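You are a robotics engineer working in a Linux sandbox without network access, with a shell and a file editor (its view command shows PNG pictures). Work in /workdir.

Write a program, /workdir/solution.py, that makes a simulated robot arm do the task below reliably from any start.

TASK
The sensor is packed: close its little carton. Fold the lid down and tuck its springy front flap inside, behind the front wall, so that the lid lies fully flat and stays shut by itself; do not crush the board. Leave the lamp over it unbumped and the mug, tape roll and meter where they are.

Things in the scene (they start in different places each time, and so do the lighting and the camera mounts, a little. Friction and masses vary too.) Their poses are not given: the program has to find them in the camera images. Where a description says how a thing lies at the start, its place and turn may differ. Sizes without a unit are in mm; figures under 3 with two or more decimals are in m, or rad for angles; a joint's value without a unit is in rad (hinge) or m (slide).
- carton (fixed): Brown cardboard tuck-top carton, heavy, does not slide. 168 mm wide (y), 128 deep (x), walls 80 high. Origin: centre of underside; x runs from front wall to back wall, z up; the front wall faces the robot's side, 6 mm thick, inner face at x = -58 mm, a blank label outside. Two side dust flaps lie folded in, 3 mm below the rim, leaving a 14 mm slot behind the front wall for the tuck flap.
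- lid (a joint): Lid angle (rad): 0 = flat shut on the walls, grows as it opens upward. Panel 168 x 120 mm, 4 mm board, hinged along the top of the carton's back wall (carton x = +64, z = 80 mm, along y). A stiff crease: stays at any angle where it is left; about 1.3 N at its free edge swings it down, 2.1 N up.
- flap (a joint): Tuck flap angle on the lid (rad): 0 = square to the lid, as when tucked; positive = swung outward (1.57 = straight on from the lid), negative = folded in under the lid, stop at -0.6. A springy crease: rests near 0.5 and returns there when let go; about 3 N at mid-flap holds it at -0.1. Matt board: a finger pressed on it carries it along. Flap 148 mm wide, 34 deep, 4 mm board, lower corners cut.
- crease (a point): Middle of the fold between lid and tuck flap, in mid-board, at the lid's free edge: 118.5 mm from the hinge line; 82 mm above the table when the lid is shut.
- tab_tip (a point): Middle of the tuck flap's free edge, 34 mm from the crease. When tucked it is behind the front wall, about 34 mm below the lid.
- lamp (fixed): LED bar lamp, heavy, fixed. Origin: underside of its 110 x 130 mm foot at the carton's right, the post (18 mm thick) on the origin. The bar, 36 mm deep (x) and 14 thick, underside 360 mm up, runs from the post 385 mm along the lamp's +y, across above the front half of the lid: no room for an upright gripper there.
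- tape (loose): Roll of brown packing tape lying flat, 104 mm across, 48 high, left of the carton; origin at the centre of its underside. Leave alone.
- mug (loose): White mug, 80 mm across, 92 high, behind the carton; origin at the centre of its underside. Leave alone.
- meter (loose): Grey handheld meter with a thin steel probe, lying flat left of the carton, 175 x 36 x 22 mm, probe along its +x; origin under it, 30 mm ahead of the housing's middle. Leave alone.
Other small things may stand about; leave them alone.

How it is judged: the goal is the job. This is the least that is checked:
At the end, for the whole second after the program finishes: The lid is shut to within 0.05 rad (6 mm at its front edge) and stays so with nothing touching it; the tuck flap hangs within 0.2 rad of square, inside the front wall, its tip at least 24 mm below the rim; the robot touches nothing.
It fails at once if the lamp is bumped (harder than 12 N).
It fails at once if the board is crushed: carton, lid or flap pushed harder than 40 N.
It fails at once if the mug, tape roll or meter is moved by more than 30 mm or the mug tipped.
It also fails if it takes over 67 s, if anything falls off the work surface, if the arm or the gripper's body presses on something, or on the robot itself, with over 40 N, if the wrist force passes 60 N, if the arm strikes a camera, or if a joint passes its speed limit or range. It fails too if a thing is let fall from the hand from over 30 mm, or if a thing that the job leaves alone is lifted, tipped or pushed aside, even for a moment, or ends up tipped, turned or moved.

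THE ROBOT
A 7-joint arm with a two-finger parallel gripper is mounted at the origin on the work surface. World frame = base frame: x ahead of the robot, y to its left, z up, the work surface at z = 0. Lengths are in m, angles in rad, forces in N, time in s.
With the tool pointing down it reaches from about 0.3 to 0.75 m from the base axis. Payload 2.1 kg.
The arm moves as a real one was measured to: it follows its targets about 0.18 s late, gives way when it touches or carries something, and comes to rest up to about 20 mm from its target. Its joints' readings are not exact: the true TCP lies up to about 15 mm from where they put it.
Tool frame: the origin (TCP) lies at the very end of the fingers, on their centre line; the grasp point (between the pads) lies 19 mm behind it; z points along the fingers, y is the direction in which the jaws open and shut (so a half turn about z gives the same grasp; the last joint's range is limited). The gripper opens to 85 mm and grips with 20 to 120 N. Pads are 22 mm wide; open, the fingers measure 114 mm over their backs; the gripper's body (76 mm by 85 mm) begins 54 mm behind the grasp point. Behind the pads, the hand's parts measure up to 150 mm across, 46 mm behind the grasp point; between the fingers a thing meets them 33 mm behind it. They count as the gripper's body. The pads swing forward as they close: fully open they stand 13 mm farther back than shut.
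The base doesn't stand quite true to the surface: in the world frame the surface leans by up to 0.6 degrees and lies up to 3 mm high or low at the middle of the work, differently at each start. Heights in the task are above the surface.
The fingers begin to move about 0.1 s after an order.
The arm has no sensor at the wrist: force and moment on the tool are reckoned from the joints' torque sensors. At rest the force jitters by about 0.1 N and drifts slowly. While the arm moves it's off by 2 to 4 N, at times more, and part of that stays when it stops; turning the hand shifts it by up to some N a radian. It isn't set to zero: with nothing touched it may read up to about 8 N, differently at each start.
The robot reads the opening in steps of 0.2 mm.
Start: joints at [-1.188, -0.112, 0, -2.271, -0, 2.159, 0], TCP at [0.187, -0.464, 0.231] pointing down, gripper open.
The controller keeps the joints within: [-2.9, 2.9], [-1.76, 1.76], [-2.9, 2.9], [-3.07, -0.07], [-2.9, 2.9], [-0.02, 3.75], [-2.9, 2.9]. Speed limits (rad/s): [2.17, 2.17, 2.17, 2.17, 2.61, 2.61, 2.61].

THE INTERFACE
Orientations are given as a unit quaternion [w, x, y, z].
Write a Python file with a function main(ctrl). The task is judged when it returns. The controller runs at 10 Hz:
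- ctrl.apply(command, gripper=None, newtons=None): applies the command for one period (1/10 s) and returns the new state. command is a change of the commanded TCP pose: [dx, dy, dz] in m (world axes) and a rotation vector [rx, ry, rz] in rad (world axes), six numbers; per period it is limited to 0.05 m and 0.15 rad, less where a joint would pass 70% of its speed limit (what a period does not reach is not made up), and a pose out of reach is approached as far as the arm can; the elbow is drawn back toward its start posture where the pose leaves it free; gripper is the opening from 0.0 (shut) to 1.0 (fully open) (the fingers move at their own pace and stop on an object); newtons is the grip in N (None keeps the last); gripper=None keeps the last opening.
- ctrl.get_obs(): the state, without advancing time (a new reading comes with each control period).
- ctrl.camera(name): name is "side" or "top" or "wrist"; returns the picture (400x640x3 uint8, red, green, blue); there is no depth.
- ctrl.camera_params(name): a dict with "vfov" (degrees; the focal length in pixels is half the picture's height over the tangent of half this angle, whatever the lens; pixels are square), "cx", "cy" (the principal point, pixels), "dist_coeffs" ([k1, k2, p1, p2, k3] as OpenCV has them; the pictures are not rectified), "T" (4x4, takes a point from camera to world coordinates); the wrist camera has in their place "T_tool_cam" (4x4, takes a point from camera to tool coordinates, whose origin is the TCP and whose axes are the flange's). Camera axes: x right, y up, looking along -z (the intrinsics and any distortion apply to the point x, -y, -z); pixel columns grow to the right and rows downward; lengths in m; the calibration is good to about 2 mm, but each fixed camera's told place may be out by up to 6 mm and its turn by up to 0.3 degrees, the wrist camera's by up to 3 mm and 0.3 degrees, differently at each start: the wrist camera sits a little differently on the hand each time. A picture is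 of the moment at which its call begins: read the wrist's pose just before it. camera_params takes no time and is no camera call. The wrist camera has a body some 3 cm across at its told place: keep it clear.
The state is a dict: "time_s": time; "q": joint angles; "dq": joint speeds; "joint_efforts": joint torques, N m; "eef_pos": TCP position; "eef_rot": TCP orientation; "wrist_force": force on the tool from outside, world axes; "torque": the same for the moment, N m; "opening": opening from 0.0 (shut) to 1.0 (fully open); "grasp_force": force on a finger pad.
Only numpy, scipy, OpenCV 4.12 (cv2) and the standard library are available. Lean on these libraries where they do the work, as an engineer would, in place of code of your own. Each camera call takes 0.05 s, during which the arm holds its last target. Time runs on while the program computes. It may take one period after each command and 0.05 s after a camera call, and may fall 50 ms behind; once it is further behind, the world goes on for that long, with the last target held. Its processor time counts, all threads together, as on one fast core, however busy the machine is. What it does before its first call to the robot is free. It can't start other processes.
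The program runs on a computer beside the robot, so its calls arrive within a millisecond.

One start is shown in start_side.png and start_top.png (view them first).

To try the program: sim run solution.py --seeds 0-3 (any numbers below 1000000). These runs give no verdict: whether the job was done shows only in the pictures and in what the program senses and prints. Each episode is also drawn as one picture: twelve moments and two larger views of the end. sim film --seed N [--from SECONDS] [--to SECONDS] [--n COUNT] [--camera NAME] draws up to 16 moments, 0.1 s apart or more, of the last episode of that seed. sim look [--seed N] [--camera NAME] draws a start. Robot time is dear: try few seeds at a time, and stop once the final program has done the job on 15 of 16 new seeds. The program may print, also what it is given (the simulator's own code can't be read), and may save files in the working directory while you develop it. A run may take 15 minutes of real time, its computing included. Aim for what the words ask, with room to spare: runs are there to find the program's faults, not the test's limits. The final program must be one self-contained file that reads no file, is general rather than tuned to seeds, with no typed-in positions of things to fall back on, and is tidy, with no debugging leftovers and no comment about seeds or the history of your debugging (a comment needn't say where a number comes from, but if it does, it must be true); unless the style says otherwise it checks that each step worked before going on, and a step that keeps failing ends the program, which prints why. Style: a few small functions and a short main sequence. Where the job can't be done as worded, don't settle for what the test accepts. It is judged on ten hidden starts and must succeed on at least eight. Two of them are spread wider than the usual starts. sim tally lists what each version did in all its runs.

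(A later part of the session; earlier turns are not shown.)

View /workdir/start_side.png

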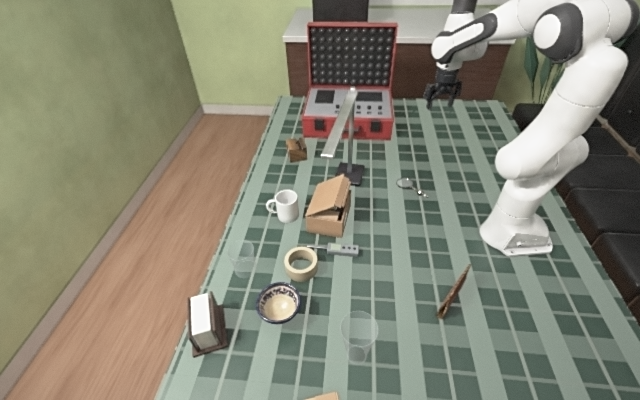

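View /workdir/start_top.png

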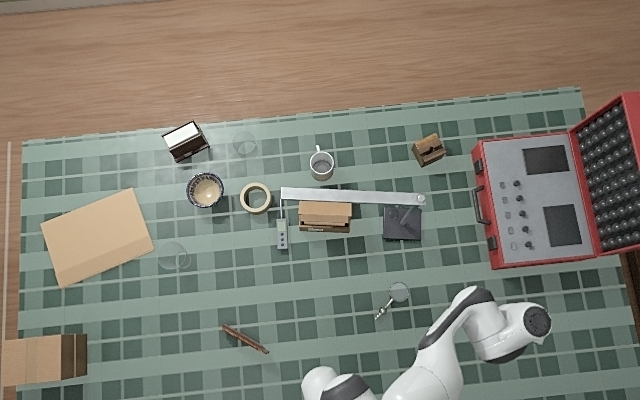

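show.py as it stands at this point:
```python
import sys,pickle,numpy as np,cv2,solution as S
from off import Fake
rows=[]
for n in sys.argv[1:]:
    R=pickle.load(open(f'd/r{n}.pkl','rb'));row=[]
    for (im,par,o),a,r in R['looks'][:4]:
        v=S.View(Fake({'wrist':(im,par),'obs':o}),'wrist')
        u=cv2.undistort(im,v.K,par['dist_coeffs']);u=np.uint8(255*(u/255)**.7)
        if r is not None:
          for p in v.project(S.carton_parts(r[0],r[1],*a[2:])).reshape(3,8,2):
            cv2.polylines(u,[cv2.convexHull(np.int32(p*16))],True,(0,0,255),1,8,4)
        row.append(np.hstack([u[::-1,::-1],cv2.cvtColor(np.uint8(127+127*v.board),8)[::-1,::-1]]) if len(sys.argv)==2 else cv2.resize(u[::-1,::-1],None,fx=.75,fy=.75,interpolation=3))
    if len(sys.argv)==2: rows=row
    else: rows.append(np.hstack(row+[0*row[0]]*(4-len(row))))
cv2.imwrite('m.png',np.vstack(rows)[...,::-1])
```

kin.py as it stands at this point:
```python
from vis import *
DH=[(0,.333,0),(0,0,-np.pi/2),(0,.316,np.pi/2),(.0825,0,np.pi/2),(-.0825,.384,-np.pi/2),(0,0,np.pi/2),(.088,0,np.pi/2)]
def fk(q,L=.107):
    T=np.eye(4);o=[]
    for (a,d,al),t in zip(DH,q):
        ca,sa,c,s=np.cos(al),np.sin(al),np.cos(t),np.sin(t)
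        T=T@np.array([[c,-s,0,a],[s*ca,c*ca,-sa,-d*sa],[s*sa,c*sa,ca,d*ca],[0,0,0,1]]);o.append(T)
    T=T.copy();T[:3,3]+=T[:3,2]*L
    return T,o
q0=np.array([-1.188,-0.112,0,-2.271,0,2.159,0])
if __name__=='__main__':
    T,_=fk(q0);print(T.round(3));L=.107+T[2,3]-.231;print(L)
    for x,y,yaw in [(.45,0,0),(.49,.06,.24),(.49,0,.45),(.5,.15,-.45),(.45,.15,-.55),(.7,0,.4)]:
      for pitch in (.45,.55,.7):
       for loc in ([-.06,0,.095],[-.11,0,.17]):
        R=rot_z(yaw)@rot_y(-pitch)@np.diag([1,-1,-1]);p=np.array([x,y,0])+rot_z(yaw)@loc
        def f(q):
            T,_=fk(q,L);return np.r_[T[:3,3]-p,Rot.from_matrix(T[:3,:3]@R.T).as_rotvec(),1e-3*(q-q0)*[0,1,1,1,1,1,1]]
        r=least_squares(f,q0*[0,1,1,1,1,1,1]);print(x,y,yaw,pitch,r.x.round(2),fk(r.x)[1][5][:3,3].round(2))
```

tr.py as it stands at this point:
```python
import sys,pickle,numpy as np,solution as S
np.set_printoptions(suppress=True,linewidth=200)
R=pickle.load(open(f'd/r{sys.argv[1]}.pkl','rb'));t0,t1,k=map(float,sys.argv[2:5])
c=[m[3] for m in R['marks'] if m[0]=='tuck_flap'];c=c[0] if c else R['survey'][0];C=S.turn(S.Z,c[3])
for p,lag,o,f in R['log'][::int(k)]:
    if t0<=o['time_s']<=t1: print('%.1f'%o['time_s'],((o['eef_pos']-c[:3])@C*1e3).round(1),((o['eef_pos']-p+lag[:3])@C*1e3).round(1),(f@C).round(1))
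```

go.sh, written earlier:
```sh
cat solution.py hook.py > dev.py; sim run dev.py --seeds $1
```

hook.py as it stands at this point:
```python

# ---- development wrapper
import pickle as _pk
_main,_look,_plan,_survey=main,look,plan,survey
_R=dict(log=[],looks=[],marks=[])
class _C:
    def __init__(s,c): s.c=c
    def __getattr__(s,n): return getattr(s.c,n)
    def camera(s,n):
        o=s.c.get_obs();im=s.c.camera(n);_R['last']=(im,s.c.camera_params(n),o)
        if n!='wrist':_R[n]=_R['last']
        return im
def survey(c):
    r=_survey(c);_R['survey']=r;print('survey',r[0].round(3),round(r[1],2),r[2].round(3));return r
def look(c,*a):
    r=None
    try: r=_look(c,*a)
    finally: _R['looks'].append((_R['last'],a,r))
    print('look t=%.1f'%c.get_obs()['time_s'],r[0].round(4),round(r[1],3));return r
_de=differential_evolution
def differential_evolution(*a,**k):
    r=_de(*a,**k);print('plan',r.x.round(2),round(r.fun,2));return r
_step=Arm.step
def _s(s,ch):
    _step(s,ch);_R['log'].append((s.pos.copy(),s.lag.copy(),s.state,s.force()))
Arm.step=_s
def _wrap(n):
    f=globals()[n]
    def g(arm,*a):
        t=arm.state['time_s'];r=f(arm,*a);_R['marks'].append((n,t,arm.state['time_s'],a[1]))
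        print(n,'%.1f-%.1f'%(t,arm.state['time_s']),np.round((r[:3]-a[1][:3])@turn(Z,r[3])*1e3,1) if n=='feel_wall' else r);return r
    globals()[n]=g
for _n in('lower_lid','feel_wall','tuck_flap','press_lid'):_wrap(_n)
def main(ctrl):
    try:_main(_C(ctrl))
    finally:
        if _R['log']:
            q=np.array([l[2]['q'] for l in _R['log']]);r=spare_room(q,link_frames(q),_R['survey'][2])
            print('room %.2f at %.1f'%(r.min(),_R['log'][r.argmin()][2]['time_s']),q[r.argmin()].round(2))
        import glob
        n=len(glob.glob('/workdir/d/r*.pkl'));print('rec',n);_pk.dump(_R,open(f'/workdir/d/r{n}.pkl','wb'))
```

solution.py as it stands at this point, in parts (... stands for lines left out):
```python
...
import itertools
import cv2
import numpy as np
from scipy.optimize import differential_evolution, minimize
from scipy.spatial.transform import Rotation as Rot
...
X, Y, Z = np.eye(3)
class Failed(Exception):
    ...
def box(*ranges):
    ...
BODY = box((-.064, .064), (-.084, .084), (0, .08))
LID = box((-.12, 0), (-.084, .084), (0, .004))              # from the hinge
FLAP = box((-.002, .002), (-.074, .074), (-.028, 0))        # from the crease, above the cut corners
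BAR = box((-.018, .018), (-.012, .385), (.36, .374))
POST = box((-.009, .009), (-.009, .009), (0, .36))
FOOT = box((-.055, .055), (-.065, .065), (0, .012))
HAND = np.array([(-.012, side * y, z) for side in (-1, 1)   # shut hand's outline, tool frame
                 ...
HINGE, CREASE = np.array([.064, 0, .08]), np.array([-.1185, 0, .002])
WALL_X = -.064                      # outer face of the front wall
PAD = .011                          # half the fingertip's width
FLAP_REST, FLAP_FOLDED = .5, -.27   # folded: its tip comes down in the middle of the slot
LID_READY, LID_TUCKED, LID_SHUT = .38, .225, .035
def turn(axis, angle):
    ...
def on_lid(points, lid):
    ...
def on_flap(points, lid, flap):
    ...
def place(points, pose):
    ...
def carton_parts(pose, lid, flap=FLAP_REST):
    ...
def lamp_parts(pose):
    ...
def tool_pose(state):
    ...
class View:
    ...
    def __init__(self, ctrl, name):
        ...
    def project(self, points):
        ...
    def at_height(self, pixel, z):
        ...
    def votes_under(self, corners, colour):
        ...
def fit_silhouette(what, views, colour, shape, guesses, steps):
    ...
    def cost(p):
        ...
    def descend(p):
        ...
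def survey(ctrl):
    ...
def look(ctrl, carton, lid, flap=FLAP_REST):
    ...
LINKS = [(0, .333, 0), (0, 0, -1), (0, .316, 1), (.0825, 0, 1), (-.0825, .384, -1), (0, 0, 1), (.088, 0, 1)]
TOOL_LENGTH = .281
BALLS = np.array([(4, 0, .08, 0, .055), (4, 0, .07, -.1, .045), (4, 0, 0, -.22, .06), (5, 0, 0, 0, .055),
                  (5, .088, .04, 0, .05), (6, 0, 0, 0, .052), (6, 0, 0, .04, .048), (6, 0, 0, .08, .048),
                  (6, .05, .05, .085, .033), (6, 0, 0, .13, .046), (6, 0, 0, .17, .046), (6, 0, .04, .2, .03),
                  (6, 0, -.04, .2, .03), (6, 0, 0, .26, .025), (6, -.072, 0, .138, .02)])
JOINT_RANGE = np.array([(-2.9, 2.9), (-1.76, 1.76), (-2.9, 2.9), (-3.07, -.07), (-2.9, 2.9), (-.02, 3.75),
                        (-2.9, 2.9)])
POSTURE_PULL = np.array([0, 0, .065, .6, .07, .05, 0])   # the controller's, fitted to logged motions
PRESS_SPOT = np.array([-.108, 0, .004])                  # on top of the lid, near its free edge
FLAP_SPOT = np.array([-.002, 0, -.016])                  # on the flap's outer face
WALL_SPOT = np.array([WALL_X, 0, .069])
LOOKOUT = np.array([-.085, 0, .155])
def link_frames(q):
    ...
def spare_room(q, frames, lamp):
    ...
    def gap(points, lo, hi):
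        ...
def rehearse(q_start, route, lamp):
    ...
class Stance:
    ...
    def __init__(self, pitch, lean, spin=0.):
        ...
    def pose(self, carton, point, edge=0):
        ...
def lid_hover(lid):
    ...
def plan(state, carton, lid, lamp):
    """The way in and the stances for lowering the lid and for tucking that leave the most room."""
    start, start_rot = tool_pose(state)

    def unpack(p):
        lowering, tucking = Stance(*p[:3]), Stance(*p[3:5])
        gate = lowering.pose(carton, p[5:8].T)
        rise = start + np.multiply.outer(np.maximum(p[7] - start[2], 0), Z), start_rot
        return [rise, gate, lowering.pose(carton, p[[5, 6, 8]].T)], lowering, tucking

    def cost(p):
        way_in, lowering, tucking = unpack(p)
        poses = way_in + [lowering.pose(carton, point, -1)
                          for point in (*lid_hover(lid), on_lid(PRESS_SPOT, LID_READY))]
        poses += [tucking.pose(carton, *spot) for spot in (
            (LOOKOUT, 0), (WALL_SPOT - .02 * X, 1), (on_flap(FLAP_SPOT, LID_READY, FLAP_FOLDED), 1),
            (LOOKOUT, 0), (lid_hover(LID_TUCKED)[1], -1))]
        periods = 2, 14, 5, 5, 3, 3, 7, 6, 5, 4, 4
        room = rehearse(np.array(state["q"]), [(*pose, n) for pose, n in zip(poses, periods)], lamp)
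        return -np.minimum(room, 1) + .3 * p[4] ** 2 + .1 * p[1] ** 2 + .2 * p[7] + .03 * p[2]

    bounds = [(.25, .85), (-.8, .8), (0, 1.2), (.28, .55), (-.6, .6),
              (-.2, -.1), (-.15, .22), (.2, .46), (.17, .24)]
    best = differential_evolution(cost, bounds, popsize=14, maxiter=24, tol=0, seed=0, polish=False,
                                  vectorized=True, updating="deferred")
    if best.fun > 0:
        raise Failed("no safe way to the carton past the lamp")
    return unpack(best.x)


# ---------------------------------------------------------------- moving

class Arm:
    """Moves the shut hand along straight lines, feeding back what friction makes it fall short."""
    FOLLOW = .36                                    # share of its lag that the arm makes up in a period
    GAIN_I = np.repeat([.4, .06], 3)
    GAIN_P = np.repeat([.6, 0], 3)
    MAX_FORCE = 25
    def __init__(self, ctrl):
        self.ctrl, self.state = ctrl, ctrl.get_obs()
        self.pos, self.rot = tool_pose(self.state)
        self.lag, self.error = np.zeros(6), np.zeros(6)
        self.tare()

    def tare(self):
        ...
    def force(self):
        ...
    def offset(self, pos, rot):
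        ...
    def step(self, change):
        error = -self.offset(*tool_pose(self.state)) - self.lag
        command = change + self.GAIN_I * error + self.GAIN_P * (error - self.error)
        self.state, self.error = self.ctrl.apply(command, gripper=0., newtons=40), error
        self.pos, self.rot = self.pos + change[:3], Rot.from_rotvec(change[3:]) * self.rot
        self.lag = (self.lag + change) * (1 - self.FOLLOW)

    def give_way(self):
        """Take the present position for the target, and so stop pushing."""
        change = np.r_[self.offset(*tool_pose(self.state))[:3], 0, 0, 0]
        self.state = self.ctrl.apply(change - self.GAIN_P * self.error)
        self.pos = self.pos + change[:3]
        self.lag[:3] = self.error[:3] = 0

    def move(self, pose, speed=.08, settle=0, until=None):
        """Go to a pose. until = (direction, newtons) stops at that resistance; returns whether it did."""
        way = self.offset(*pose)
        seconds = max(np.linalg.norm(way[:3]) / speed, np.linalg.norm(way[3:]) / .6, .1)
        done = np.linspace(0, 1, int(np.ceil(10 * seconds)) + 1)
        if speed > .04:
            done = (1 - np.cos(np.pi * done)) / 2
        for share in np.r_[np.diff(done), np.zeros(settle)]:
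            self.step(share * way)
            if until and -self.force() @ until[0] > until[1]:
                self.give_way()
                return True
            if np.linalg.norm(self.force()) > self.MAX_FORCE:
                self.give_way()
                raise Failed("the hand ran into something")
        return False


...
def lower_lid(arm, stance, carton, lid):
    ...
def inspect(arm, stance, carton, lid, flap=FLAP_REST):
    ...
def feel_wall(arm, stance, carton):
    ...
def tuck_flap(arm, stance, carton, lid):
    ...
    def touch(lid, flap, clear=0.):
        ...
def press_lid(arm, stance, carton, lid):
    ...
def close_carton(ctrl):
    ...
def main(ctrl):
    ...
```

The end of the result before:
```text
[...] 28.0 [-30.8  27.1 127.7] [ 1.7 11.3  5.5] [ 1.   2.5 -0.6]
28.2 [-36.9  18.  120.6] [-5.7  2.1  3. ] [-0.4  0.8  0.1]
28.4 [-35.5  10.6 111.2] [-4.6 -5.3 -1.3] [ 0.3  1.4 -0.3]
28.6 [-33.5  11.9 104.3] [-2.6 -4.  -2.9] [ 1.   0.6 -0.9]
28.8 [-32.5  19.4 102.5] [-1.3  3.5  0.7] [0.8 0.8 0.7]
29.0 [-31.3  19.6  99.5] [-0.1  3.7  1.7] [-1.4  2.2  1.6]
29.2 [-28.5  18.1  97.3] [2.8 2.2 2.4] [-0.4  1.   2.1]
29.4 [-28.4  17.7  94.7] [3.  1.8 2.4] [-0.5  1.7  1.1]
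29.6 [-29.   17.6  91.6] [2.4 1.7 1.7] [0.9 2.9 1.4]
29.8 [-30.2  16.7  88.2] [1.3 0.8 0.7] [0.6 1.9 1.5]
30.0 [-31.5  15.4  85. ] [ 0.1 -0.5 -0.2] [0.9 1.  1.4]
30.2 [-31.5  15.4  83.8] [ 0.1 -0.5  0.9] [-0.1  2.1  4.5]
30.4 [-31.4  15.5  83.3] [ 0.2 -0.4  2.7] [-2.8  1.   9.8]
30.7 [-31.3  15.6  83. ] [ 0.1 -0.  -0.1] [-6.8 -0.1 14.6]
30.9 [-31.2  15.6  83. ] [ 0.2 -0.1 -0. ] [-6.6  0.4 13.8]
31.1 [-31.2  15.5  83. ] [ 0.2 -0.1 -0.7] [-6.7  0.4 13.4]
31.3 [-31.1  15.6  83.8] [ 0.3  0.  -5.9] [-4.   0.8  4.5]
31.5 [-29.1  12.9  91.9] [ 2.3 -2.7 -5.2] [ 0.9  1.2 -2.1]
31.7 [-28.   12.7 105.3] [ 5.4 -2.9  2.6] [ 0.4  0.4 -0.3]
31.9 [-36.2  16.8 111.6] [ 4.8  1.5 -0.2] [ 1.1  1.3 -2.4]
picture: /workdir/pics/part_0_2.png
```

```bash
cd /workdir; cat > t9.py <<'E'
import pickle,numpy as np,solution as S
from scipy.optimize import differential_evolution as de
np.set_printoptions(suppress=True,linewidth=200,precision=3)
R=pickle.load(open('d/r0.pkl','rb'));C=S.turn(S.Z,R['survey'][0][3])
L=[l for l in R['log'] if l[2]['time_s']<16.7]
ref=np.array([l[0] for l in L]);lag=np.array([l[1][:3] for l in L]);y=np.array([l[2]['eef_pos'] for l in L]);t=np.array([l[2]['time_s'] for l in L])
e=np.vstack([[0,0,0],(ref-lag-y)[:-1]]);u=ref+.4*np.cumsum(e,0)+.6*e
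k=t>8.5;u=u[k]@C*1e3;y=y[k]@C*1e3
def adv(x,v,ua,ub,uc,p):
    w,z,d,F=p[:4]
    for j in range(10):
        s=(j+.5)/10-d*10; uu=np.where(s>0,uc,np.where(s>-1,ub,ua))
        v=(v+.01*w*w*(uu-x))/(1+.02*z*w); v=np.sign(v)*np.maximum(abs(v)-.01*w*w*F/(1+.02*z*w),0); x=x+.01*v
    return x,v
PP=[]
for a in range(3):
    def f(p):
        x=y[1,a]+0*p[0];v=(y[2,a]-y[0,a])*5+0*x;c=0
        for i in range(2,len(y)):
            x,v=adv(x,v,*[u[j,a]+p[4] for j in (i-2,i-1,i)],p);c=c+(x-y[i,a])**2
        return np.sqrt(c/len(y))
    r=de(f,[(3,30),(.2,2),(0,.19),(0,10),(-15,15)],vectorized=True,updating='deferred',seed=0,maxiter=60,polish=False);print(r.x,r.fun);PP.append(r.x)
PP=np.array(PP).T
cs=lambda n:(1-np.cos(np.pi*np.arange(1,n+1)/n))/2
r=np.r_[50*cs(8),[50]*10,50-np.arange(1,13),[38]*10,38+np.arange(1,5)*.5,[40]*10,40-30*cs(6),[10]*10]
for fo in (.36,.3,.25):
 for ki,kp in [(.4,.6),(.3,.3),(.3,0),(.2,0),(.2,.3),(.2,.6),(.15,.3),(.25,.3)]:
    x=v=I=np.zeros(3);U=[x,x];m=0;E=[]
    for ri in r:
        e=m-x;I=I+ki*e;U.append(ri+I+kp*e);x,v=adv(x,v,*U[-3:],PP);m+=fo*(ri-m);E.append(m-x)
    E=np.array(E);print(fo,ki,kp,np.sqrt((E**2).mean(0)),abs(E).max(0),abs(E[[13,17,35,39,53,65,69]]).mean(0))
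E
python3 t9.py
```

```text
[14.896  0.773  0.153  2.519 -2.363] 1.9423489061722548
[ 9.451  0.414  0.127  2.319 -2.061] 3.2355597507066145
[7.771 0.667 0.06  0.408 0.448] 1.9101412137893214
0.36 0.4 0.6 [3.569 8.045 2.421] [ 9.93  15.778  7.18 ] [1.8   7.265 1.53 ]
0.36 0.3 0.3 [3.294 4.682 2.438] [ 8.986 13.457  7.806] [0.635 2.709 1.048]
0.36 0.3 0 [3.67  4.994 2.841] [ 9.405 14.259  8.399] [1.581 3.116 1.387]
0.36 0.2 0 [3.204 3.903 2.448] [ 9.164 11.678  7.389] [1.302 1.106 0.802]
0.36 0.2 0.3 [2.982 3.855 2.174] [ 8.568 11.524  6.924] [0.998 1.795 0.657]
0.36 0.2 0.6 [2.794 4.002 1.974] [ 8.188 11.92   6.306] [0.547 2.434 0.542]
0.36 0.15 0.3 [2.801 3.447 2.051] [ 8.096 10.429  6.384] [1.172 1.21  0.431]
0.36 0.25 0.3 [3.108 4.226 2.302] [ 8.703 12.533  7.398] [0.58  1.815 0.87 ]
0.3 0.4 0.6 [3.427 7.357 2.36 ] [ 9.905 15.439  7.313] [1.793 5.779 1.586]
0.3 0.3 0.3 [3.088 4.586 2.454] [ 8.805 13.613  7.703] [0.969 2.737 1.44 ]
0.3 0.3 0 [3.414 4.923 2.899] [ 9.695 14.34   8.692] [1.44  3.169 1.957]
0.3 0.2 0 [2.67  3.912 2.541] [ 7.988 12.585  8.143] [0.875 1.79  1.209]
0.3 0.2 0.3 [2.607 3.831 2.218] [ 7.6   11.886  7.429] [0.669 2.267 1.083]
0.3 0.2 0.6 [2.596 3.889 1.984] [ 7.394 12.56   6.535] [0.929 2.312 0.795]
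0.3 0.15 0.3 [2.391 3.489 2.115] [ 6.894 11.058  7.22 ] [0.691 1.747 0.815]
0.3 0.25 0.3 [2.77  4.157 2.332] [ 8.237 12.763  7.59 ] [0.719 2.378 1.303]
0.25 0.4 0.6 [3.47  7.42  2.552] [10.299 15.555  7.828] [1.982 5.832 1.673]
0.25 0.3 0.3 [3.176 4.76  2.783] [ 9.715 14.693  8.566] [1.904 2.908 1.902]
0.25 0.3 0 [3.587 5.192 3.364] [10.521 14.977  9.504] [2.004 3.838 2.721]
0.25 0.2 0 [2.811 4.424 3.103] [ 9.532 14.002  9.655] [1.016 2.551 2.04 ]
0.25 0.2 0.3 [2.637 4.051 2.631] [ 8.634 13.469  8.415] [0.86  2.706 1.593]
0.25 0.2 0.6 [2.7   3.969 2.292] [ 8.622 13.586  7.814] [1.548 2.144 1.131]
0.25 0.15 0.3 [2.527 3.834 2.576] [ 8.171 12.823  8.508] [0.826 2.161 1.207]
0.25 0.25 0.3 [2.912 4.367 2.7  ] [ 9.186 14.092  8.5  ] [1.327 2.842 1.811]
```

```bash
cd /workdir; cat > t10.py <<'E'
import pickle,numpy as np,cv2,solution as S
rows=[]
def proj(par,P):
    T=par['T_tool_cam'];f=200/np.tan(np.radians(par['vfov'])/2);K=np.array([[f,0,par['cx']],[0,f,par['cy']],[0,0,1]])
    q=(P-T[:3,3])@T[:3,:3]*[1,-1,-1];return cv2.projectPoints(q,np.zeros(3),np.zeros(3),K,par['dist_coeffs'])[0][:,0]
for i in range(10):
    im,par=pickle.load(open(f'd/p{i}.pkl','rb'))['wrist'];print(par['T_tool_cam'][:3,3].round(4),round(par['vfov'],1))
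    u=cv2.resize(np.uint8(255*(im/255)**.6),None,fx=3,fy=3,interpolation=2)
    for s in(-1,1):
        P=np.array([[-.011,s*.0425,-.05],[-.011,s*.0425,-.013],[-.011,s*.0495,-.013],[-.011,s*.0425,-.013],[.011,s*.0425,-.013]])
        cv2.polylines(u,[np.int32(proj(par,P)*3+1)],False,(255,0,0),1)
    rows.append(np.hstack([u[750:1050,400:700],u[750:1050,1200:1500]]))
im,par,o=pickle.load(open('d/r0.pkl','rb'))['looks'][3][0]
u=cv2.resize(np.uint8(255*(im/255)**.5),None,fx=3,fy=3,interpolation=2)
cv2.polylines(u,[np.int32(proj(par,np.array([[-.011,-.007,-.03],[-.011,-.007,0],[-.011,.007,0],[-.011,.007,-.03]]))*3+1)],False,(255,0,0),1)
rows+=[u[730:1030,650:1250],u[900:1200,650:1250]]
cv2.imwrite('m.png',np.vstack([np.hstack(rows[i:i+3]) for i in range(0,12,3)])[...,::-1])
E
python3 t10.py
```

View /workdir/m.png

```text
[-0.0719 -0.0045 -0.143 ] 51.8
[-0.0719 -0.0045 -0.143 ] 51.8
[-0.0719 -0.0045 -0.143 ] 51.8
[-0.0719 -0.0045 -0.143 ] 51.8
[-0.0719 -0.0045 -0.143 ] 51.8
[-0.0719 -0.0045 -0.143 ] 51.8
[-0.0719 -0.0045 -0.143 ] 51.8
[-0.0719 -0.0045 -0.143 ] 51.8
[-0.0719 -0.0045 -0.143 ] 51.8
[-0.0719 -0.0045 -0.143 ] 51.8
```

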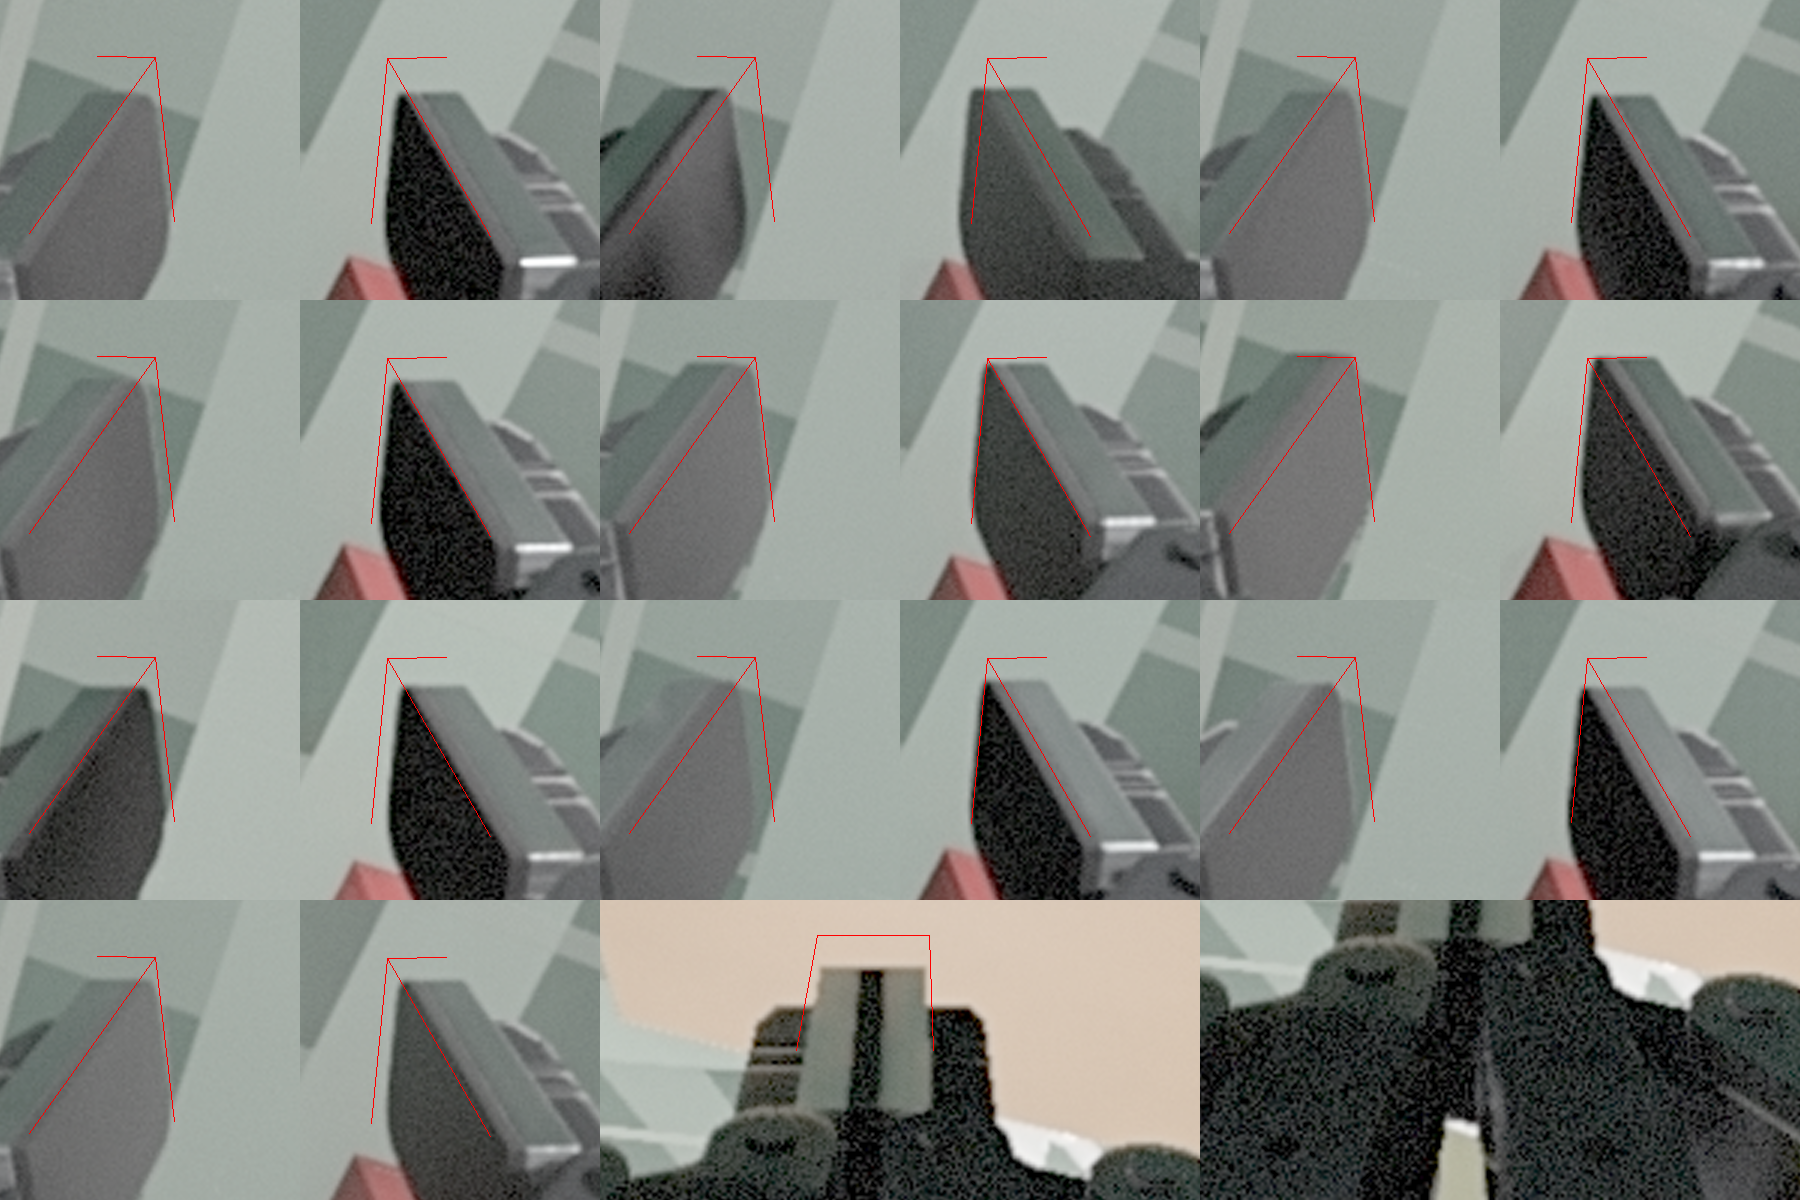

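```bash
cd /workdir; python3 - <<'E'
s=open('solution.py').read()
s=s.replace('''    FOLLOW = .36                                    # share of its lag that the arm makes up in a period
    GAIN_I = np.repeat([.4, .06], 3)
    GAIN_P = np.repeat([.6, 0], 3)
''','''    LATE = np.array([1, .62, .23])      # shares of the last three steps that the arm has yet to make
    GAIN_I = np.repeat([.2, .04], 3)
    GAIN_P = np.repeat([.3, 0], 3)
''')
s=s.replace("self.lag, self.error = np.zeros(6), np.zeros(6)","self.recent, self.error = np.zeros((3, 6)), np.zeros(6)")
s=s.replace("- self.lag\n","- self.LATE @ self.recent\n")
s=s.replace("self.lag = (self.lag + change) * (1 - self.FOLLOW)","self.recent = np.vstack([change, self.recent[:2]])")
s=s.replace("self.lag[:3] = self.error[:3] = 0","self.recent[:] = self.error[:3] = 0")
s=s.replace('''        done = np.linspace(0, 1, int(np.ceil(10 * seconds)) + 1)
        if speed > .04:
''','''        eased = speed > .04
        done = np.linspace(0, 1, int(np.ceil(10 * seconds)) + 1 + 4 * eased)
        if eased:
''')
open('solution.py','w').write(s)
s=open('hook.py').read().replace("s.lag.copy()","s.LATE@s.recent")
s=s.replace("def _wrap","""_gw=Arm.give_way
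def _g(s):
    _gw(s);c=_R['looks'][-1][2][0];C=turn(Z,c[3]);p,r=tool_pose(s.state)
    P=(r.apply(box((-.011,.011),(-.0065,.0065),(0,)))+p-c[:3])@C*1e3;_R.setdefault('touch',[]).append((s.state,c))
    print('   stop t=%.1f front x %.1f z %.1f low z %.1f'%(s.state['time_s'],P[:,0].max(),P[2:,2].mean(),P[:,2].min()),(s.force()@C).round(1))
Arm.give_way=_g
def _wrap""")
open('hook.py','w').write(s)
E
for s in 0 1 5 6; do sh go.sh $s; done; python3 show.py 1 2 3 4
```

View /workdir/m.png

```text
seed 0: ran (58.63 s, 3.02 s of it while the program computed)
  peaks (forces smoothed over 0.04 s; joint_speed as a share of its limit): {'wrist_N': 10.81, 'joint_speed': 0.7}
  printed:
    survey [ 0.513 -0.026  0.    -0.422] 0.59 [ 0.391 -0.261  0.    -0.393]
    plan [ 0.75 -0.02  1.03  0.55 -0.12 -0.2   0.22  0.4   0.18] -0.88
    look t=12.9 [ 0.514  -0.0271  0.0115 -0.3885] 0.582
    lower_lid 12.7-17.0 None
    look t=19.7 [ 0.5178 -0.0288  0.0128 -0.3915] 0.388
       stop t=23.7 front x -67.4 z 67.1 low z 54.9 [-7.6 -1.8  6.9]
    feel_wall 19.6-24.5 [-3.4 -0.   0. ]
    tuck_flap 24.5-32.7 None
    look t=34.8 [ 0.5175 -0.0287  0.0136 -0.393 ] 0.122
    press_lid 34.6-40.5 False
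    look t=42.5 [ 0.5177 -0.0284  0.0141 -0.3913] -0.01
    press_lid 42.4-47.9 False
    look t=49.9 [ 0.5177 -0.0285  0.0142 -0.3943] -0.011
    press_lid 49.8-55.3 False
    look t=57.3 [ 0.5176 -0.0285  0.0143 -0.3953] -0.011
    Stopped: the lid does not stay flat.
    room 0.15 at 12.2 [-0.78 -0.63  0.89 -3.06 -0.54  3.33  2.22]
    rec 1
seed 0 drawn, picture: /workdir/pics/film_14_0.png
1 run
seed 1: ran (38.18 s, 2.58 s of it while the program computed)
  peaks (forces smoothed over 0.04 s; joint_speed as a share of its limit): {'wrist_N': 16.02, 'joint_speed': 0.35}
  printed:
    survey [0.537 0.091 0.    0.376] 0.69 [ 0.614 -0.169  0.     0.372]
    plan [ 0.76 -0.23  0.18  0.53 -0.21 -0.15 -0.1   0.2   0.19] -0.94
    look t=8.4 [0.5464 0.0799 0.0084 0.4074] 0.535
    lower_lid 8.2-12.4 None
    look t=14.3 [0.5478 0.0807 0.0078 0.4014] 0.393
       stop t=18.6 front x -64.2 z 70.1 low z 57.9 [-6.8 -0.1  4.2]
    feel_wall 14.1-19.4 [-0.3  0.   0. ]
       stop t=26.8 front x -53.2 z 87.4 low z 75.0 [-9.2  0.4  9.6]
    tuck_flap 19.4-27.6 None
    look t=29.5 [0.5479 0.0808 0.0077 0.4034] 0.169
       stop t=33.3 front x -25.7 z 93.8 low z 81.3 [-12.3   3.9  11.9]
    press_lid 29.4-35.0 True
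    look t=36.9 [0.5481 0.0807 0.0078 0.4041] 0.005
    Carton closed; the lid is seen at 0.005 rad.
    room 0.23 at 34.8 [ 0.08  0.09  0.01 -2.51  1.35  2.8  -1.53]
    rec 2
seed 1 drawn, picture: /workdir/pics/film_15_1.png
1 run
seed 5: ran (41.98 s, 2.08 s of it while the program computed)
  peaks (forces smoothed over 0.04 s; joint_speed as a share of its limit): {'wrist_N': 15.41, 'joint_speed': 0.71}
  printed:
    survey [ 0.56   0.147  0.    -0.177] 0.51 [ 0.477 -0.121  0.    -0.236]
    plan [ 0.83 -0.22  0.23  0.54 -0.19 -0.17  0.16  0.35  0.17] -0.91
    look t=11.6 [ 0.563   0.151   0.0019 -0.1698] 0.472
    lower_lid 11.5-15.3 None
    look t=17.1 [ 0.5655  0.1489  0.0067 -0.1797] 0.419
       stop t=21.1 front x -65.6 z 68.6 low z 56.3 [-7.1 -2.8  5.8]
    feel_wall 17.0-21.9 [-1.6 -0.   0. ]
    tuck_flap 21.9-30.6 None
    look t=32.6 [ 0.5648  0.1481  0.0063 -0.1788] 0.198
       stop t=37.0 front x -27.7 z 88.2 low z 75.8 [-8.1 -5.9 10.8]
    press_lid 32.5-38.8 True
    look t=40.7 [ 0.5645  0.1476  0.0067 -0.1804] -0.001
    Carton closed; the lid is seen at -0.001 rad.
    room -0.03 at 14.3 [-1.66 -0.45  2.02 -2.77 -0.02  3.75  1.08]
    rec 3
seed 5 drawn, picture: /workdir/pics/film_16_5.png
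1 run
seed 6: ran (38.68 s, 1.97 s of it while the program computed)
  peaks (forces smoothed over 0.04 s; joint_speed as a share of its limit): {'wrist_N': 15.92, 'joint_speed': 0.36}
  printed:
    survey [ 0.501 -0.131  0.    -0.121] 0.67 [ 0.464 -0.4    0.    -0.115]
    plan [ 0.7  -0.34  0.04  0.46 -0.28 -0.17 -0.15  0.21  0.22] -0.92
    look t=7.7 [ 0.505  -0.1316  0.0131 -0.0786] 0.584
    lower_lid 7.6-11.8 None
    look t=13.7 [ 0.5051 -0.1316  0.0145 -0.0828] 0.381
       stop t=18.6 front x -60.0 z 68.9 low z 57.8 [-7.8  1.1  5.3]
    feel_wall 13.5-19.4 [ 3.8 -0.   0. ]
    tuck_flap 19.4-27.6 None
    look t=29.6 [ 0.5059 -0.1316  0.0136 -0.0793] 0.148
       stop t=33.7 front x -23.8 z 89.0 low z 77.6 [-9.1  0.3 12.1]
    press_lid 29.4-35.4 True
    look t=37.4 [ 0.5057 -0.1321  0.0141 -0.0848] -0.016
    Carton closed; the lid is seen at -0.016 rad.
    room 0.64 at 35.2 [-0.31  0.02 -0.03 -2.59  1.22  2.76 -1.33]
    rec 4
seed 6 drawn, picture: /workdir/pics/film_17_6.png
1 run
```

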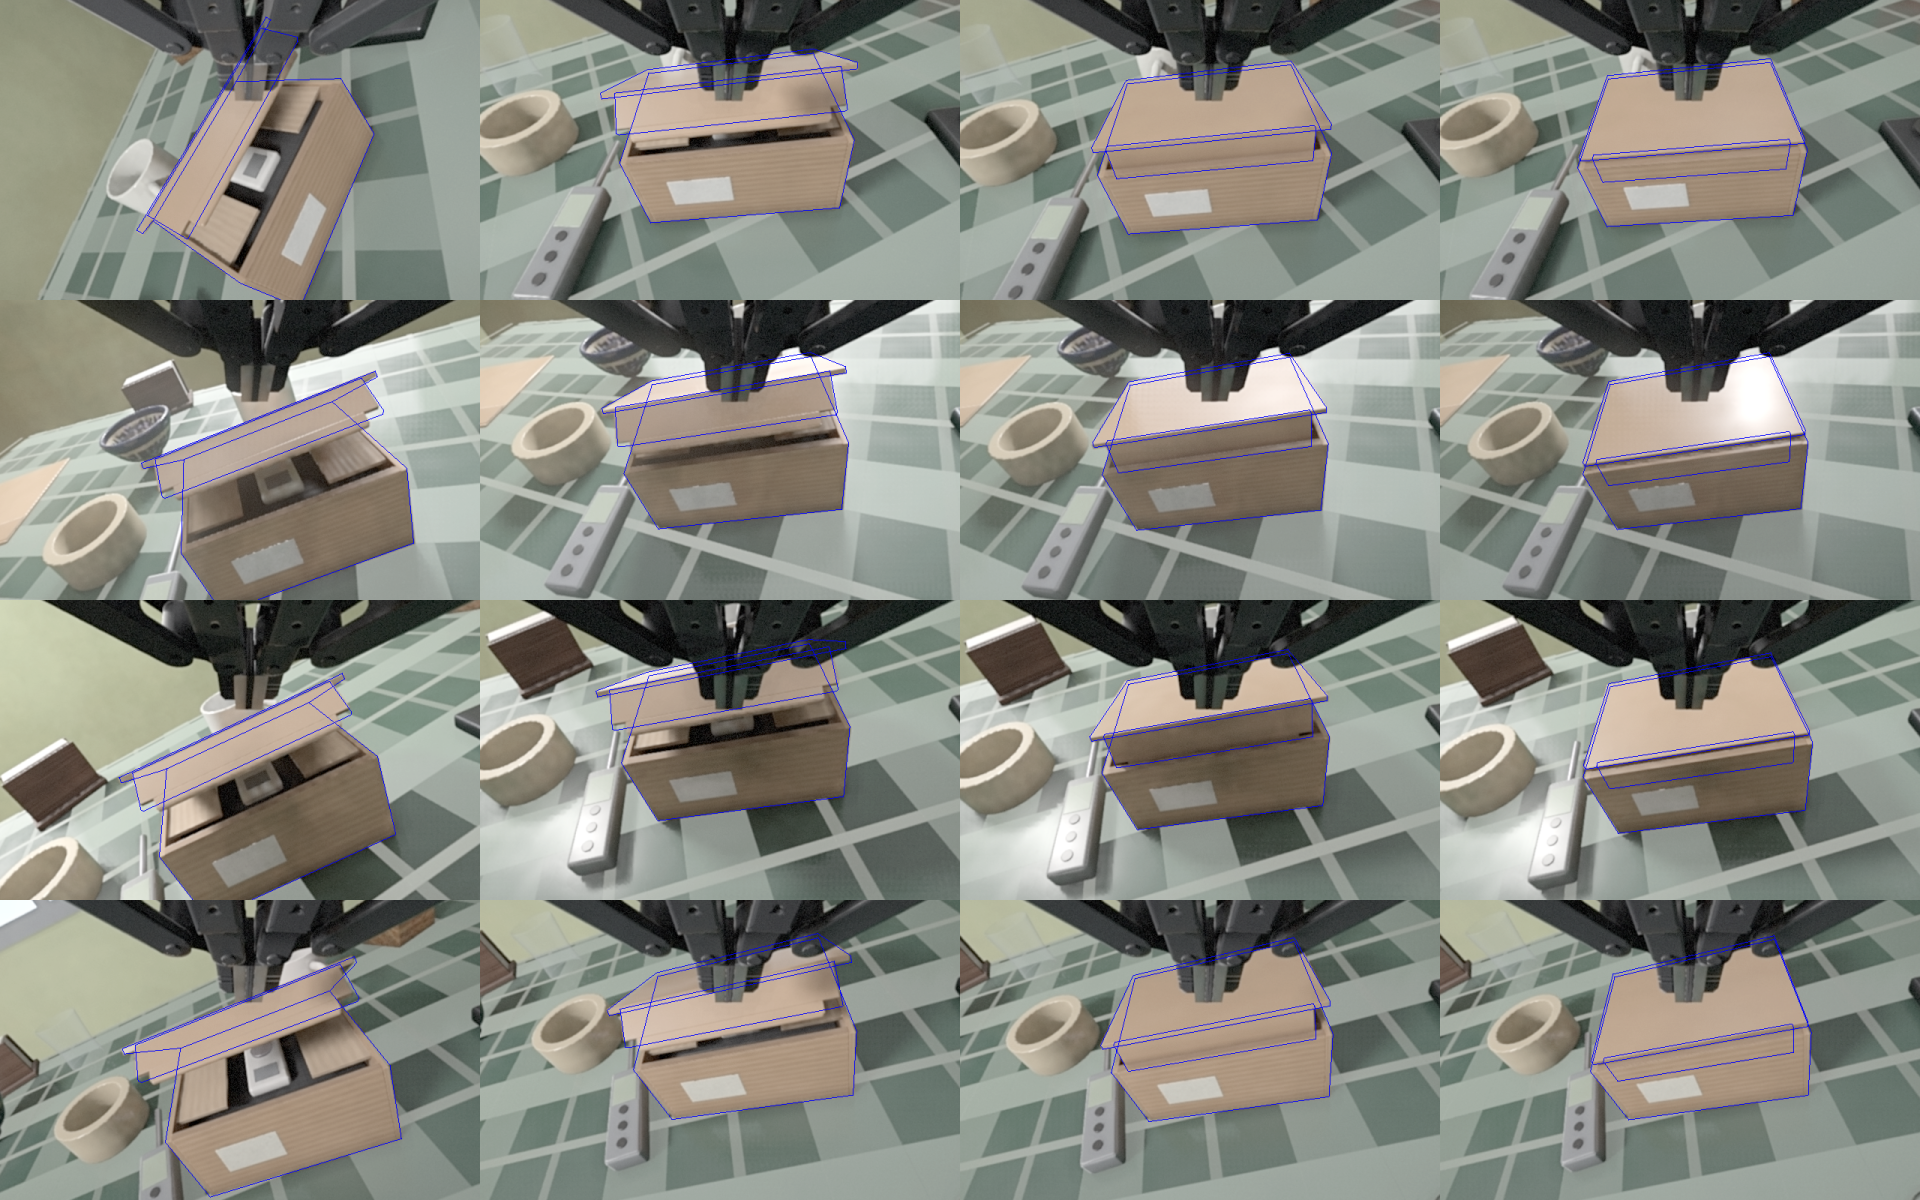

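```bash
cd /workdir; cat > t11.py <<'E'
import pickle,numpy as np,solution as S,sys
from kin import *
np.set_printoptions(suppress=True,linewidth=200,precision=2)
def jac(q):
    T,o=fk(q,.2808);return T,np.array([np.r_[np.cross(t[:3,2],T[:3,3]-t[:3,3]),t[:3,2]] for t in o]).T
Ls=[pickle.load(open(f'd/r{i}.pkl','rb'))['log'] for i in range(5)]
def sim(L,w,k=1):
    q=q0.copy();out=[]
    for l in L[::k]:
        o=l[2];p,r=S.tool_pose(o)
        T,J=jac(q);e=np.r_[p-T[:3,3],(r*Rot.from_matrix(T[:3,:3]).inv()).as_rotvec()]
        Ji=J.T@np.linalg.inv(J@J.T+1e-4*np.eye(6))
        q=q+Ji@e+(np.eye(7)-Ji@J)@(k*w*(q0-q))
        out.append(q)
    return np.array(out)-np.array([l[2]['q'] for l in L[::k]])
for L in Ls:
    print([np.sqrt((sim(L,S.POSTURE_PULL*g,3)**2).mean()).round(3) for g in (1,.4)])
Le=[[(0,0,l[2]) for l in pickle.load(open(f'd/e{i}.pkl','rb'))[0]] for i in (1,2)]
A=[L[:260] for L in Ls]+Le
r=least_squares(lambda w:np.vstack([sim(L,w,2) for L in A]).ravel(),S.POSTURE_PULL+.001,max_nfev=12,loss='soft_l1',f_scale=.05);print(r.x*100,[np.sqrt((sim(L,r.x,2)**2).mean()).round(3) for L in A])
for i in (1,3):
  d=sim(Ls[i],S.POSTURE_PULL)
  for l,e in list(zip(Ls[i],d))[:170:8]: print('%.1f'%l[2]['time_s'],l[2]['q'],e,(l[2]['eef_pos']-l[0]+l[1][:3])*1e3,np.linalg.svd(jac(l[2]['q'])[1])[1][-1].round(2))
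E
OMP_NUM_THREADS=1 python3 t11.py; python3 tr.py 3 18 31 3
```

```text
[np.float64(0.038), np.float64(0.099)]
[np.float64(0.489), np.float64(0.943)]
[np.float64(0.017), np.float64(0.025)]
[np.float64(0.823), np.float64(1.066)]
[np.float64(0.027), np.float64(0.026)]
[ 0.08 10.62  3.23 63.2   7.27  0.93  0.37] [np.float64(0.019), np.float64(0.036), np.float64(0.02), np.float64(0.084), np.float64(0.031), np.float64(0.031), np.float64(0.059)]
2.7 [-1.19 -0.11 -0.   -2.27 -0.    2.16  0.  ] [ 0. -0. -0.  0. -0. -0.  0.] [0.01 0.01 0.  ] 0.21
3.5 [-1.19 -0.19  0.   -2.1   0.    1.91 -0.  ] [ 0. -0. -0. -0. -0. -0.  0.] [-0.06  0.21  3.1 ] 0.2
4.3 [-1.19 -0.21 -0.   -1.94 -0.    1.74 -0.  ] [-0. -0.  0.  0.  0. -0. -0.] [-1.86 -3.67  0.19] 0.18
5.1 [-1.13 -0.47  0.04 -2.18  0.09  1.75  0.1 ] [-0. -0.  0. -0.  0. -0. -0.] [0.42 2.51 4.65] 0.2
5.9 [-0.92 -0.97  0.18 -2.56  0.29  1.82  0.44] [-0.04 -0.01  0.02  0.    0.02 -0.01 -0.03] [1.32 3.83 1.71] 0.22
6.7 [-0.52 -1.28  0.52 -2.7   0.46  1.99  1.07] [-0.16 -0.1   0.07  0.02  0.15 -0.09 -0.13] [-2.14  0.05 -1.97] 0.2
7.5 [-0.39 -1.13  0.88 -2.54  0.4   2.22  1.63] [-0.22 -0.26  0.07  0.03  0.33 -0.17 -0.25] [-1.81 -1.75 -1.31] 0.21
8.3 [-0.39 -0.95  0.98 -2.41  0.19  2.28  1.91] [-0.24 -0.34  0.08  0.04  0.46 -0.16 -0.34] [ 3.14 -2.5   1.46] 0.19
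9.1 [-0.35 -0.79  1.13 -2.61  0.03  2.56  2.2 ] [-0.18 -0.41  0.17  0.04  0.67 -0.16 -0.48] [-1.54  1.35 -1.08] 0.15
9.9 [-0.54 -0.69  1.38 -2.68 -0.12  2.78  2.45] [-0.06 -0.38  0.17  0.04  0.86 -0.12 -0.61] [0.91 1.37 1.34] 0.12
10.7 [-0.49 -0.67  1.2  -2.83 -0.26  2.91  2.46] [-0.09 -0.25  0.28  0.03  0.93 -0.07 -0.66] [ 0.58  0.25 -0.37] 0.1
11.5 [-0.59 -0.67  0.96 -3.02 -0.43  3.17  2.32] [-0.02 -0.02  0.3   0.01  0.98 -0.01 -0.69] [-0.79 -0.37  0.26] 0.08
12.3 [-0.79 -0.63  0.89 -3.06 -0.55  3.33  2.22] [ 0.12  0.08  0.18 -0.01  0.95 -0.   -0.69] [-0.27  0.75 -0.59] 0.06
13.3 [-0.82 -0.62  0.89 -3.06 -0.55  3.35  2.19] [ 0.14  0.09  0.14 -0.02  0.89 -0.01 -0.66] [-3.51 -1.31  0.26] 0.06
14.1 [-1.15 -0.5   1.11 -2.91 -0.55  3.42  2.1 ] [ 0.15  0.11  0.06 -0.03  0.76 -0.01 -0.62] [-0.18 -0.42 -1.07] 0.06
14.9 [-1.28 -0.48  1.24 -2.9  -0.5   3.48  2.05] [ 0.13  0.13  0.05 -0.02  0.65 -0.02 -0.55] [ 1.86  1.02 -0.13] 0.06
15.7 [-1.43 -0.49  1.42 -2.92 -0.42  3.58  2.03] [ 0.07  0.16  0.07 -0.02  0.51 -0.02 -0.45] [3.35 3.27 0.31] 0.06
16.5 [-1.43 -0.51  1.43 -2.93 -0.41  3.6   2.03] [ 0.06  0.14  0.05 -0.02  0.42 -0.02 -0.38] [ 0.78  2.15 -0.31] 0.07
17.3 [-1.28 -0.51  1.28 -2.95 -0.43  3.54  2.01] [ 0.09  0.1   0.02 -0.02  0.38 -0.02 -0.33] [-0.37  0.53 -0.06] 0.06
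18.1 [-1.11 -0.49  1.   -2.96 -0.76  3.49  1.82] [ 0.17  0.07 -0.06 -0.05  0.42 -0.04 -0.36] [-1.52 -1.48  2.63] 0.05
18.9 [-0.34 -0.35  0.15 -2.92 -1.13  3.19  1.49] [-0.07 -0.03  0.14 -0.06  0.39  0.04 -0.31] [ 1.47  1.23 -0.03] 0.03
19.8 [-0.1  -0.35 -0.07 -2.93 -1.01  3.12  1.26] [-0.1  -0.01  0.14 -0.03  0.22  0.03 -0.17] [ 2.57  0.2  -4.43] 0.05
2.0 [-1.19 -0.11 -0.   -2.27  0.    2.16  0.  ] [-0. -0.  0.  0.  0. -0. -0.] [-0.02 -0.01  0.01] 0.21
2.8 [-1.19 -0.19  0.   -2.12 -0.    1.93  0.  ] [-0. -0.  0. -0.  0. -0. -0.] [0.   0.01 3.46] 0.2
3.6 [-1.18 -0.22  0.   -2.07  0.01  1.85  0.  ] [-0. -0.  0.  0.  0. -0. -0.] [-0.12 -9.14  0.75] 0.19
4.4 [-1.08 -0.56  0.03 -2.38  0.12  1.89 -0.  ] [-0.01 -0.    0.01  0.    0.   -0.   -0.  ] [1.03 0.99 1.8 ] 0.22
5.2 [-0.79 -1.1   0.15 -2.75  0.33  1.92  0.14] [-0.04 -0.01  0.02  0.    0.03 -0.01 -0.03] [0.81 3.58 0.88] 0.2
6.0 [-0.38 -1.4   0.57 -2.89  0.66  2.11  0.46] [-0.04 -0.03  0.02  0.    0.05 -0.04 -0.04] [-1.46  0.03 -1.63] 0.16
6.8 [-0.27 -1.2   1.   -2.74  0.77  2.5   0.74] [-0.06 -0.09  0.04  0.01  0.12 -0.07 -0.08] [-0.84 -1.47 -0.12] 0.17
7.6 [-0.3  -0.96  1.11 -2.61  0.52  2.71  0.97] [-0.09 -0.16  0.07  0.03  0.29 -0.11 -0.2 ] [ 0.48 -0.52 -0.57] 0.18
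8.4 [-0.34 -0.81  1.25 -2.69  0.34  2.94  1.2 ] [-0.06 -0.15  0.1   0.04  0.44 -0.09 -0.31] [-0.42  3.3   0.36] 0.15
9.2 [-0.64 -0.76  1.62 -2.75  0.19  3.23  1.49] [-0.01 -0.03  0.11  0.05  0.53 -0.02 -0.43] [0.75 1.84 0.21] 0.13
10.0 [-0.72 -0.71  1.54 -2.86  0.02  3.4   1.52] [-0.02  0.07  0.13  0.03  0.5   0.01 -0.42] [ 1.19 -0.6   0.39] 0.1
10.8 [-0.97 -0.58  1.46 -2.95 -0.16  3.63  1.38] [ 0.03  0.14  0.07  0.    0.35  0.   -0.33] [-0.28 -0.52 -1.07] 0.08
11.7 [-1.02 -0.54  1.44 -2.95 -0.19  3.66  1.34] [ 0.03  0.11  0.04 -0.    0.26 -0.01 -0.24] [-0.38  0.98 -0.26] 0.07
12.5 [-1.3  -0.52  1.63 -2.84 -0.23  3.69  1.31] [-0.    0.07  0.04 -0.01  0.14 -0.01 -0.15] [-1.42 -2.22 -2.22] 0.08
13.3 [-1.47 -0.52  1.76 -2.77 -0.25  3.7   1.31] [ 0.01 -0.01 -0.01 -0.   -0.01  0.    0.01] [-1.22  3.01 -0.89] 0.09
14.1 [-1.66 -0.45  2.02 -2.77 -0.02  3.75  1.08] [ 0.13 -0.21 -0.22  0.02 -0.36  0.03  0.41] [5.08 1.87 5.28] 0.09
14.9 [-1.65 -0.45  2.01 -2.77 -0.02  3.75  1.08] [ 0.14 -0.28 -0.26  0.03 -0.45  0.06  0.53] [4.29 2.5  4.09] 0.09
15.7 [-1.5  -0.41  1.86 -2.8  -0.02  3.7   1.05] [ 0.07 -0.31 -0.23  0.05 -0.56  0.08  0.62] [ 1.49 -2.26  2.01] 0.07
16.5 [-0.56 -0.21  0.9  -2.85 -0.18  3.31  0.83] [-0.27 -0.01  0.09  0.11 -0.9  -0.    0.75] [-4.14  1.48 -0.59] 0.04
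17.4 [-0.42 -0.19  0.74 -2.84 -0.2   3.27  0.8 ] [ 0.02  0.04 -0.19  0.1  -0.84 -0.04  0.68] [-3.63 -0.36 -2.  ] 0.03
18.2 [-1.04 -0.19  1.41 -2.84 -0.15  3.35  0.8 ] [ 0.43  0.17 -0.63  0.24 -1.58 -0.22  1.32] [ 0.73  1.55 -1.  ] 0.03
19.0 [-1.77 -0.25  2.07 -2.8  -0.33  3.5   0.93] [ 1.29  0.4  -1.42  0.3  -1.8  -0.44  1.53] [-0.6   0.47  6.53] 0.06
18.1 [-95.4  -8.3 113.6] [ 0.9  0.4 -1.2] [-3.1 -4.7 -2.2]
18.4 [-96.4  -6.8 106.6] [-1.   1.8 -1.7] [-2.9 -2.8 -1.4]
18.7 [-92.1  -9.5  92.2] [-1.3 -0.9  1.3] [-3.1 -2.9 -1.5]
19.0 [-86.6  -8.3  78.2] [-0.7  0.4  6.5] [-3.5 -3.6 -1.7]
19.3 [-85.2  -8.8  62.3] [-1.4 -0.2 -1.4] [-2.5 -3.8 -2. ]
19.6 [-83.5  -7.1  61.1] [-0.1  1.6 -2.3] [ 0.1 -0.2  0.4]
19.9 [-81.6  -6.4  62.8] [-0.9  2.2 -0.7] [-1.1 -0.6 -0.5]
20.2 [-78.8  -7.6  63.7] [-0.9  1.1  0.3] [-2.   0.5 -0.6]
20.5 [-75.1  -8.5  63.7] [-0.2  0.1  0.3] [-0.6  0.7 -1.2]
20.8 [-73.5  -8.5  63.2] [-1.4  0.1 -0.2] [-3.8 -1.8  2.1]
21.2 [-73.4  -8.5  63.2] [-0.  -0.   0.1] [-5.3 -2.9  4. ]
21.5 [-73.6  -8.3  64.2] [ 4.1  0.2 -0.8] [-0.1 -0.4 -1.5]
21.8 [-81.7  -6.5  70.4] [8.2 2.1 0. ] [-0.3  0.2 -1.7]
22.1 [-94.5  -8.1  71.5] [ 2.   0.5 -2.2] [-1.7  0.9 -1.2]
22.4 [-91.3 -10.2  85.1] [ 5.5 -1.6  2. ] [-1.3  0.2 -0.8]
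22.7 [-93.8  -6.1 109.4] [3.  2.5 5.8] [-0.9  0.3 -1.5]
23.0 [-98.5  -7.9 126.6] [-1.7  0.7  3.3] [-1.3  0.8 -1.1]
23.3 [-99.5 -10.1 130. ] [-3.  -1.5 -1.1] [-2.1  0.8 -1. ]
23.6 [-98.6 -12.7 125.1] [-7.9 -4.1 -4.1] [-2.1  0.1 -1.8]
23.9 [-82.2 -13.3 121.7] [-2.7 -4.7 -3.4] [-1.4  0.4 -0. ]
24.2 [-71.6  -9.  121.3] [ 0.2 -0.4 -1. ] [-1.8 -0.4 -0. ]
24.5 [-71.3  -7.4 120.7] [-0.6  1.2 -0.8] [-0.8  0.2 -0.2]
24.8 [-69.1  -9.6 115.9] [-0.7 -1.  -2.5] [ 1.7  0.5 -0.2]
25.1 [-65.9  -9.3 113.1] [-0.1 -0.7 -2. ] [1.2 0.4 1.8]
25.4 [-63.4  -9.3 110. ] [-0.4 -0.7 -2.1] [-1.6 -0.1  1.5]
25.7 [-60.7  -9.4 107.6] [-1.2 -0.8 -2.4] [-1.3  0.5  2.1]
26.0 [-59.1  -9.5 106.6] [-2.  -0.9 -2.4] [-2.2 -0.1  0.5]
26.3 [-59.1  -9.5 106.5] [-1.9 -0.9 -2.4] [-2.4 -0.8 -0.1]
26.6 [-59.1  -9.5 106.6] [-1.9 -0.8 -2.4] [-2.3 -0.6  0.1]
26.9 [-59.   -9.6 106.5] [-1.4 -1.  -1.3] [-3.4  1.   0.2]
27.2 [-57.8  -9.6 105.6] [ 0.6 -0.9  1.2] [-2.5 -0.8  0.9]
27.5 [-57.2  -9.4 105.1] [ 2.  -0.7  3.9] [-2.7 -2.4  2.8]
27.8 [-58.7  -6.  104.1] [1.2 2.6 6.2] [-1.6 -1.9  1.6]
28.1 [-60.   -5.   99.5] [0.6 3.6 5. ] [-1.8 -0.7  2. ]
28.4 [-61.8  -5.1  93.6] [-0.7  3.5  2.4] [-1.8  0.8  3.8]
28.7 [-63.5  -5.2  89.2] [-1.9  3.4  1.4] [-1.9  1.9  3.1]
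29.0 [-63.8  -5.3  85.8] [-1.9  3.3  1.4] [-2.3  2.3  1.7]
29.3 [-63.7  -5.4  82.1] [-1.6  3.2  1.1] [-2.1  3.5  2.8]
29.6 [-63.7  -5.5  78.4] [-1.5  3.1  0.8] [-3.5  3.1  2.3]
29.9 [-63.3  -5.5  76.3] [-0.9  3.1  2.1] [-7.7  0.9  7.3]
30.2 [-63.5  -5.5  76.4] [4.2 3.1 1.7] [-4.   1.7  5.2]
30.5 [-68.  -11.6  74.3] [ 7.3 -2.9 -2.5] [0.8 2.  0.6]
30.8 [-73.  -14.5  75.1] [ 4.4 -5.9 -2.6] [0.4 0.  0.1]
```

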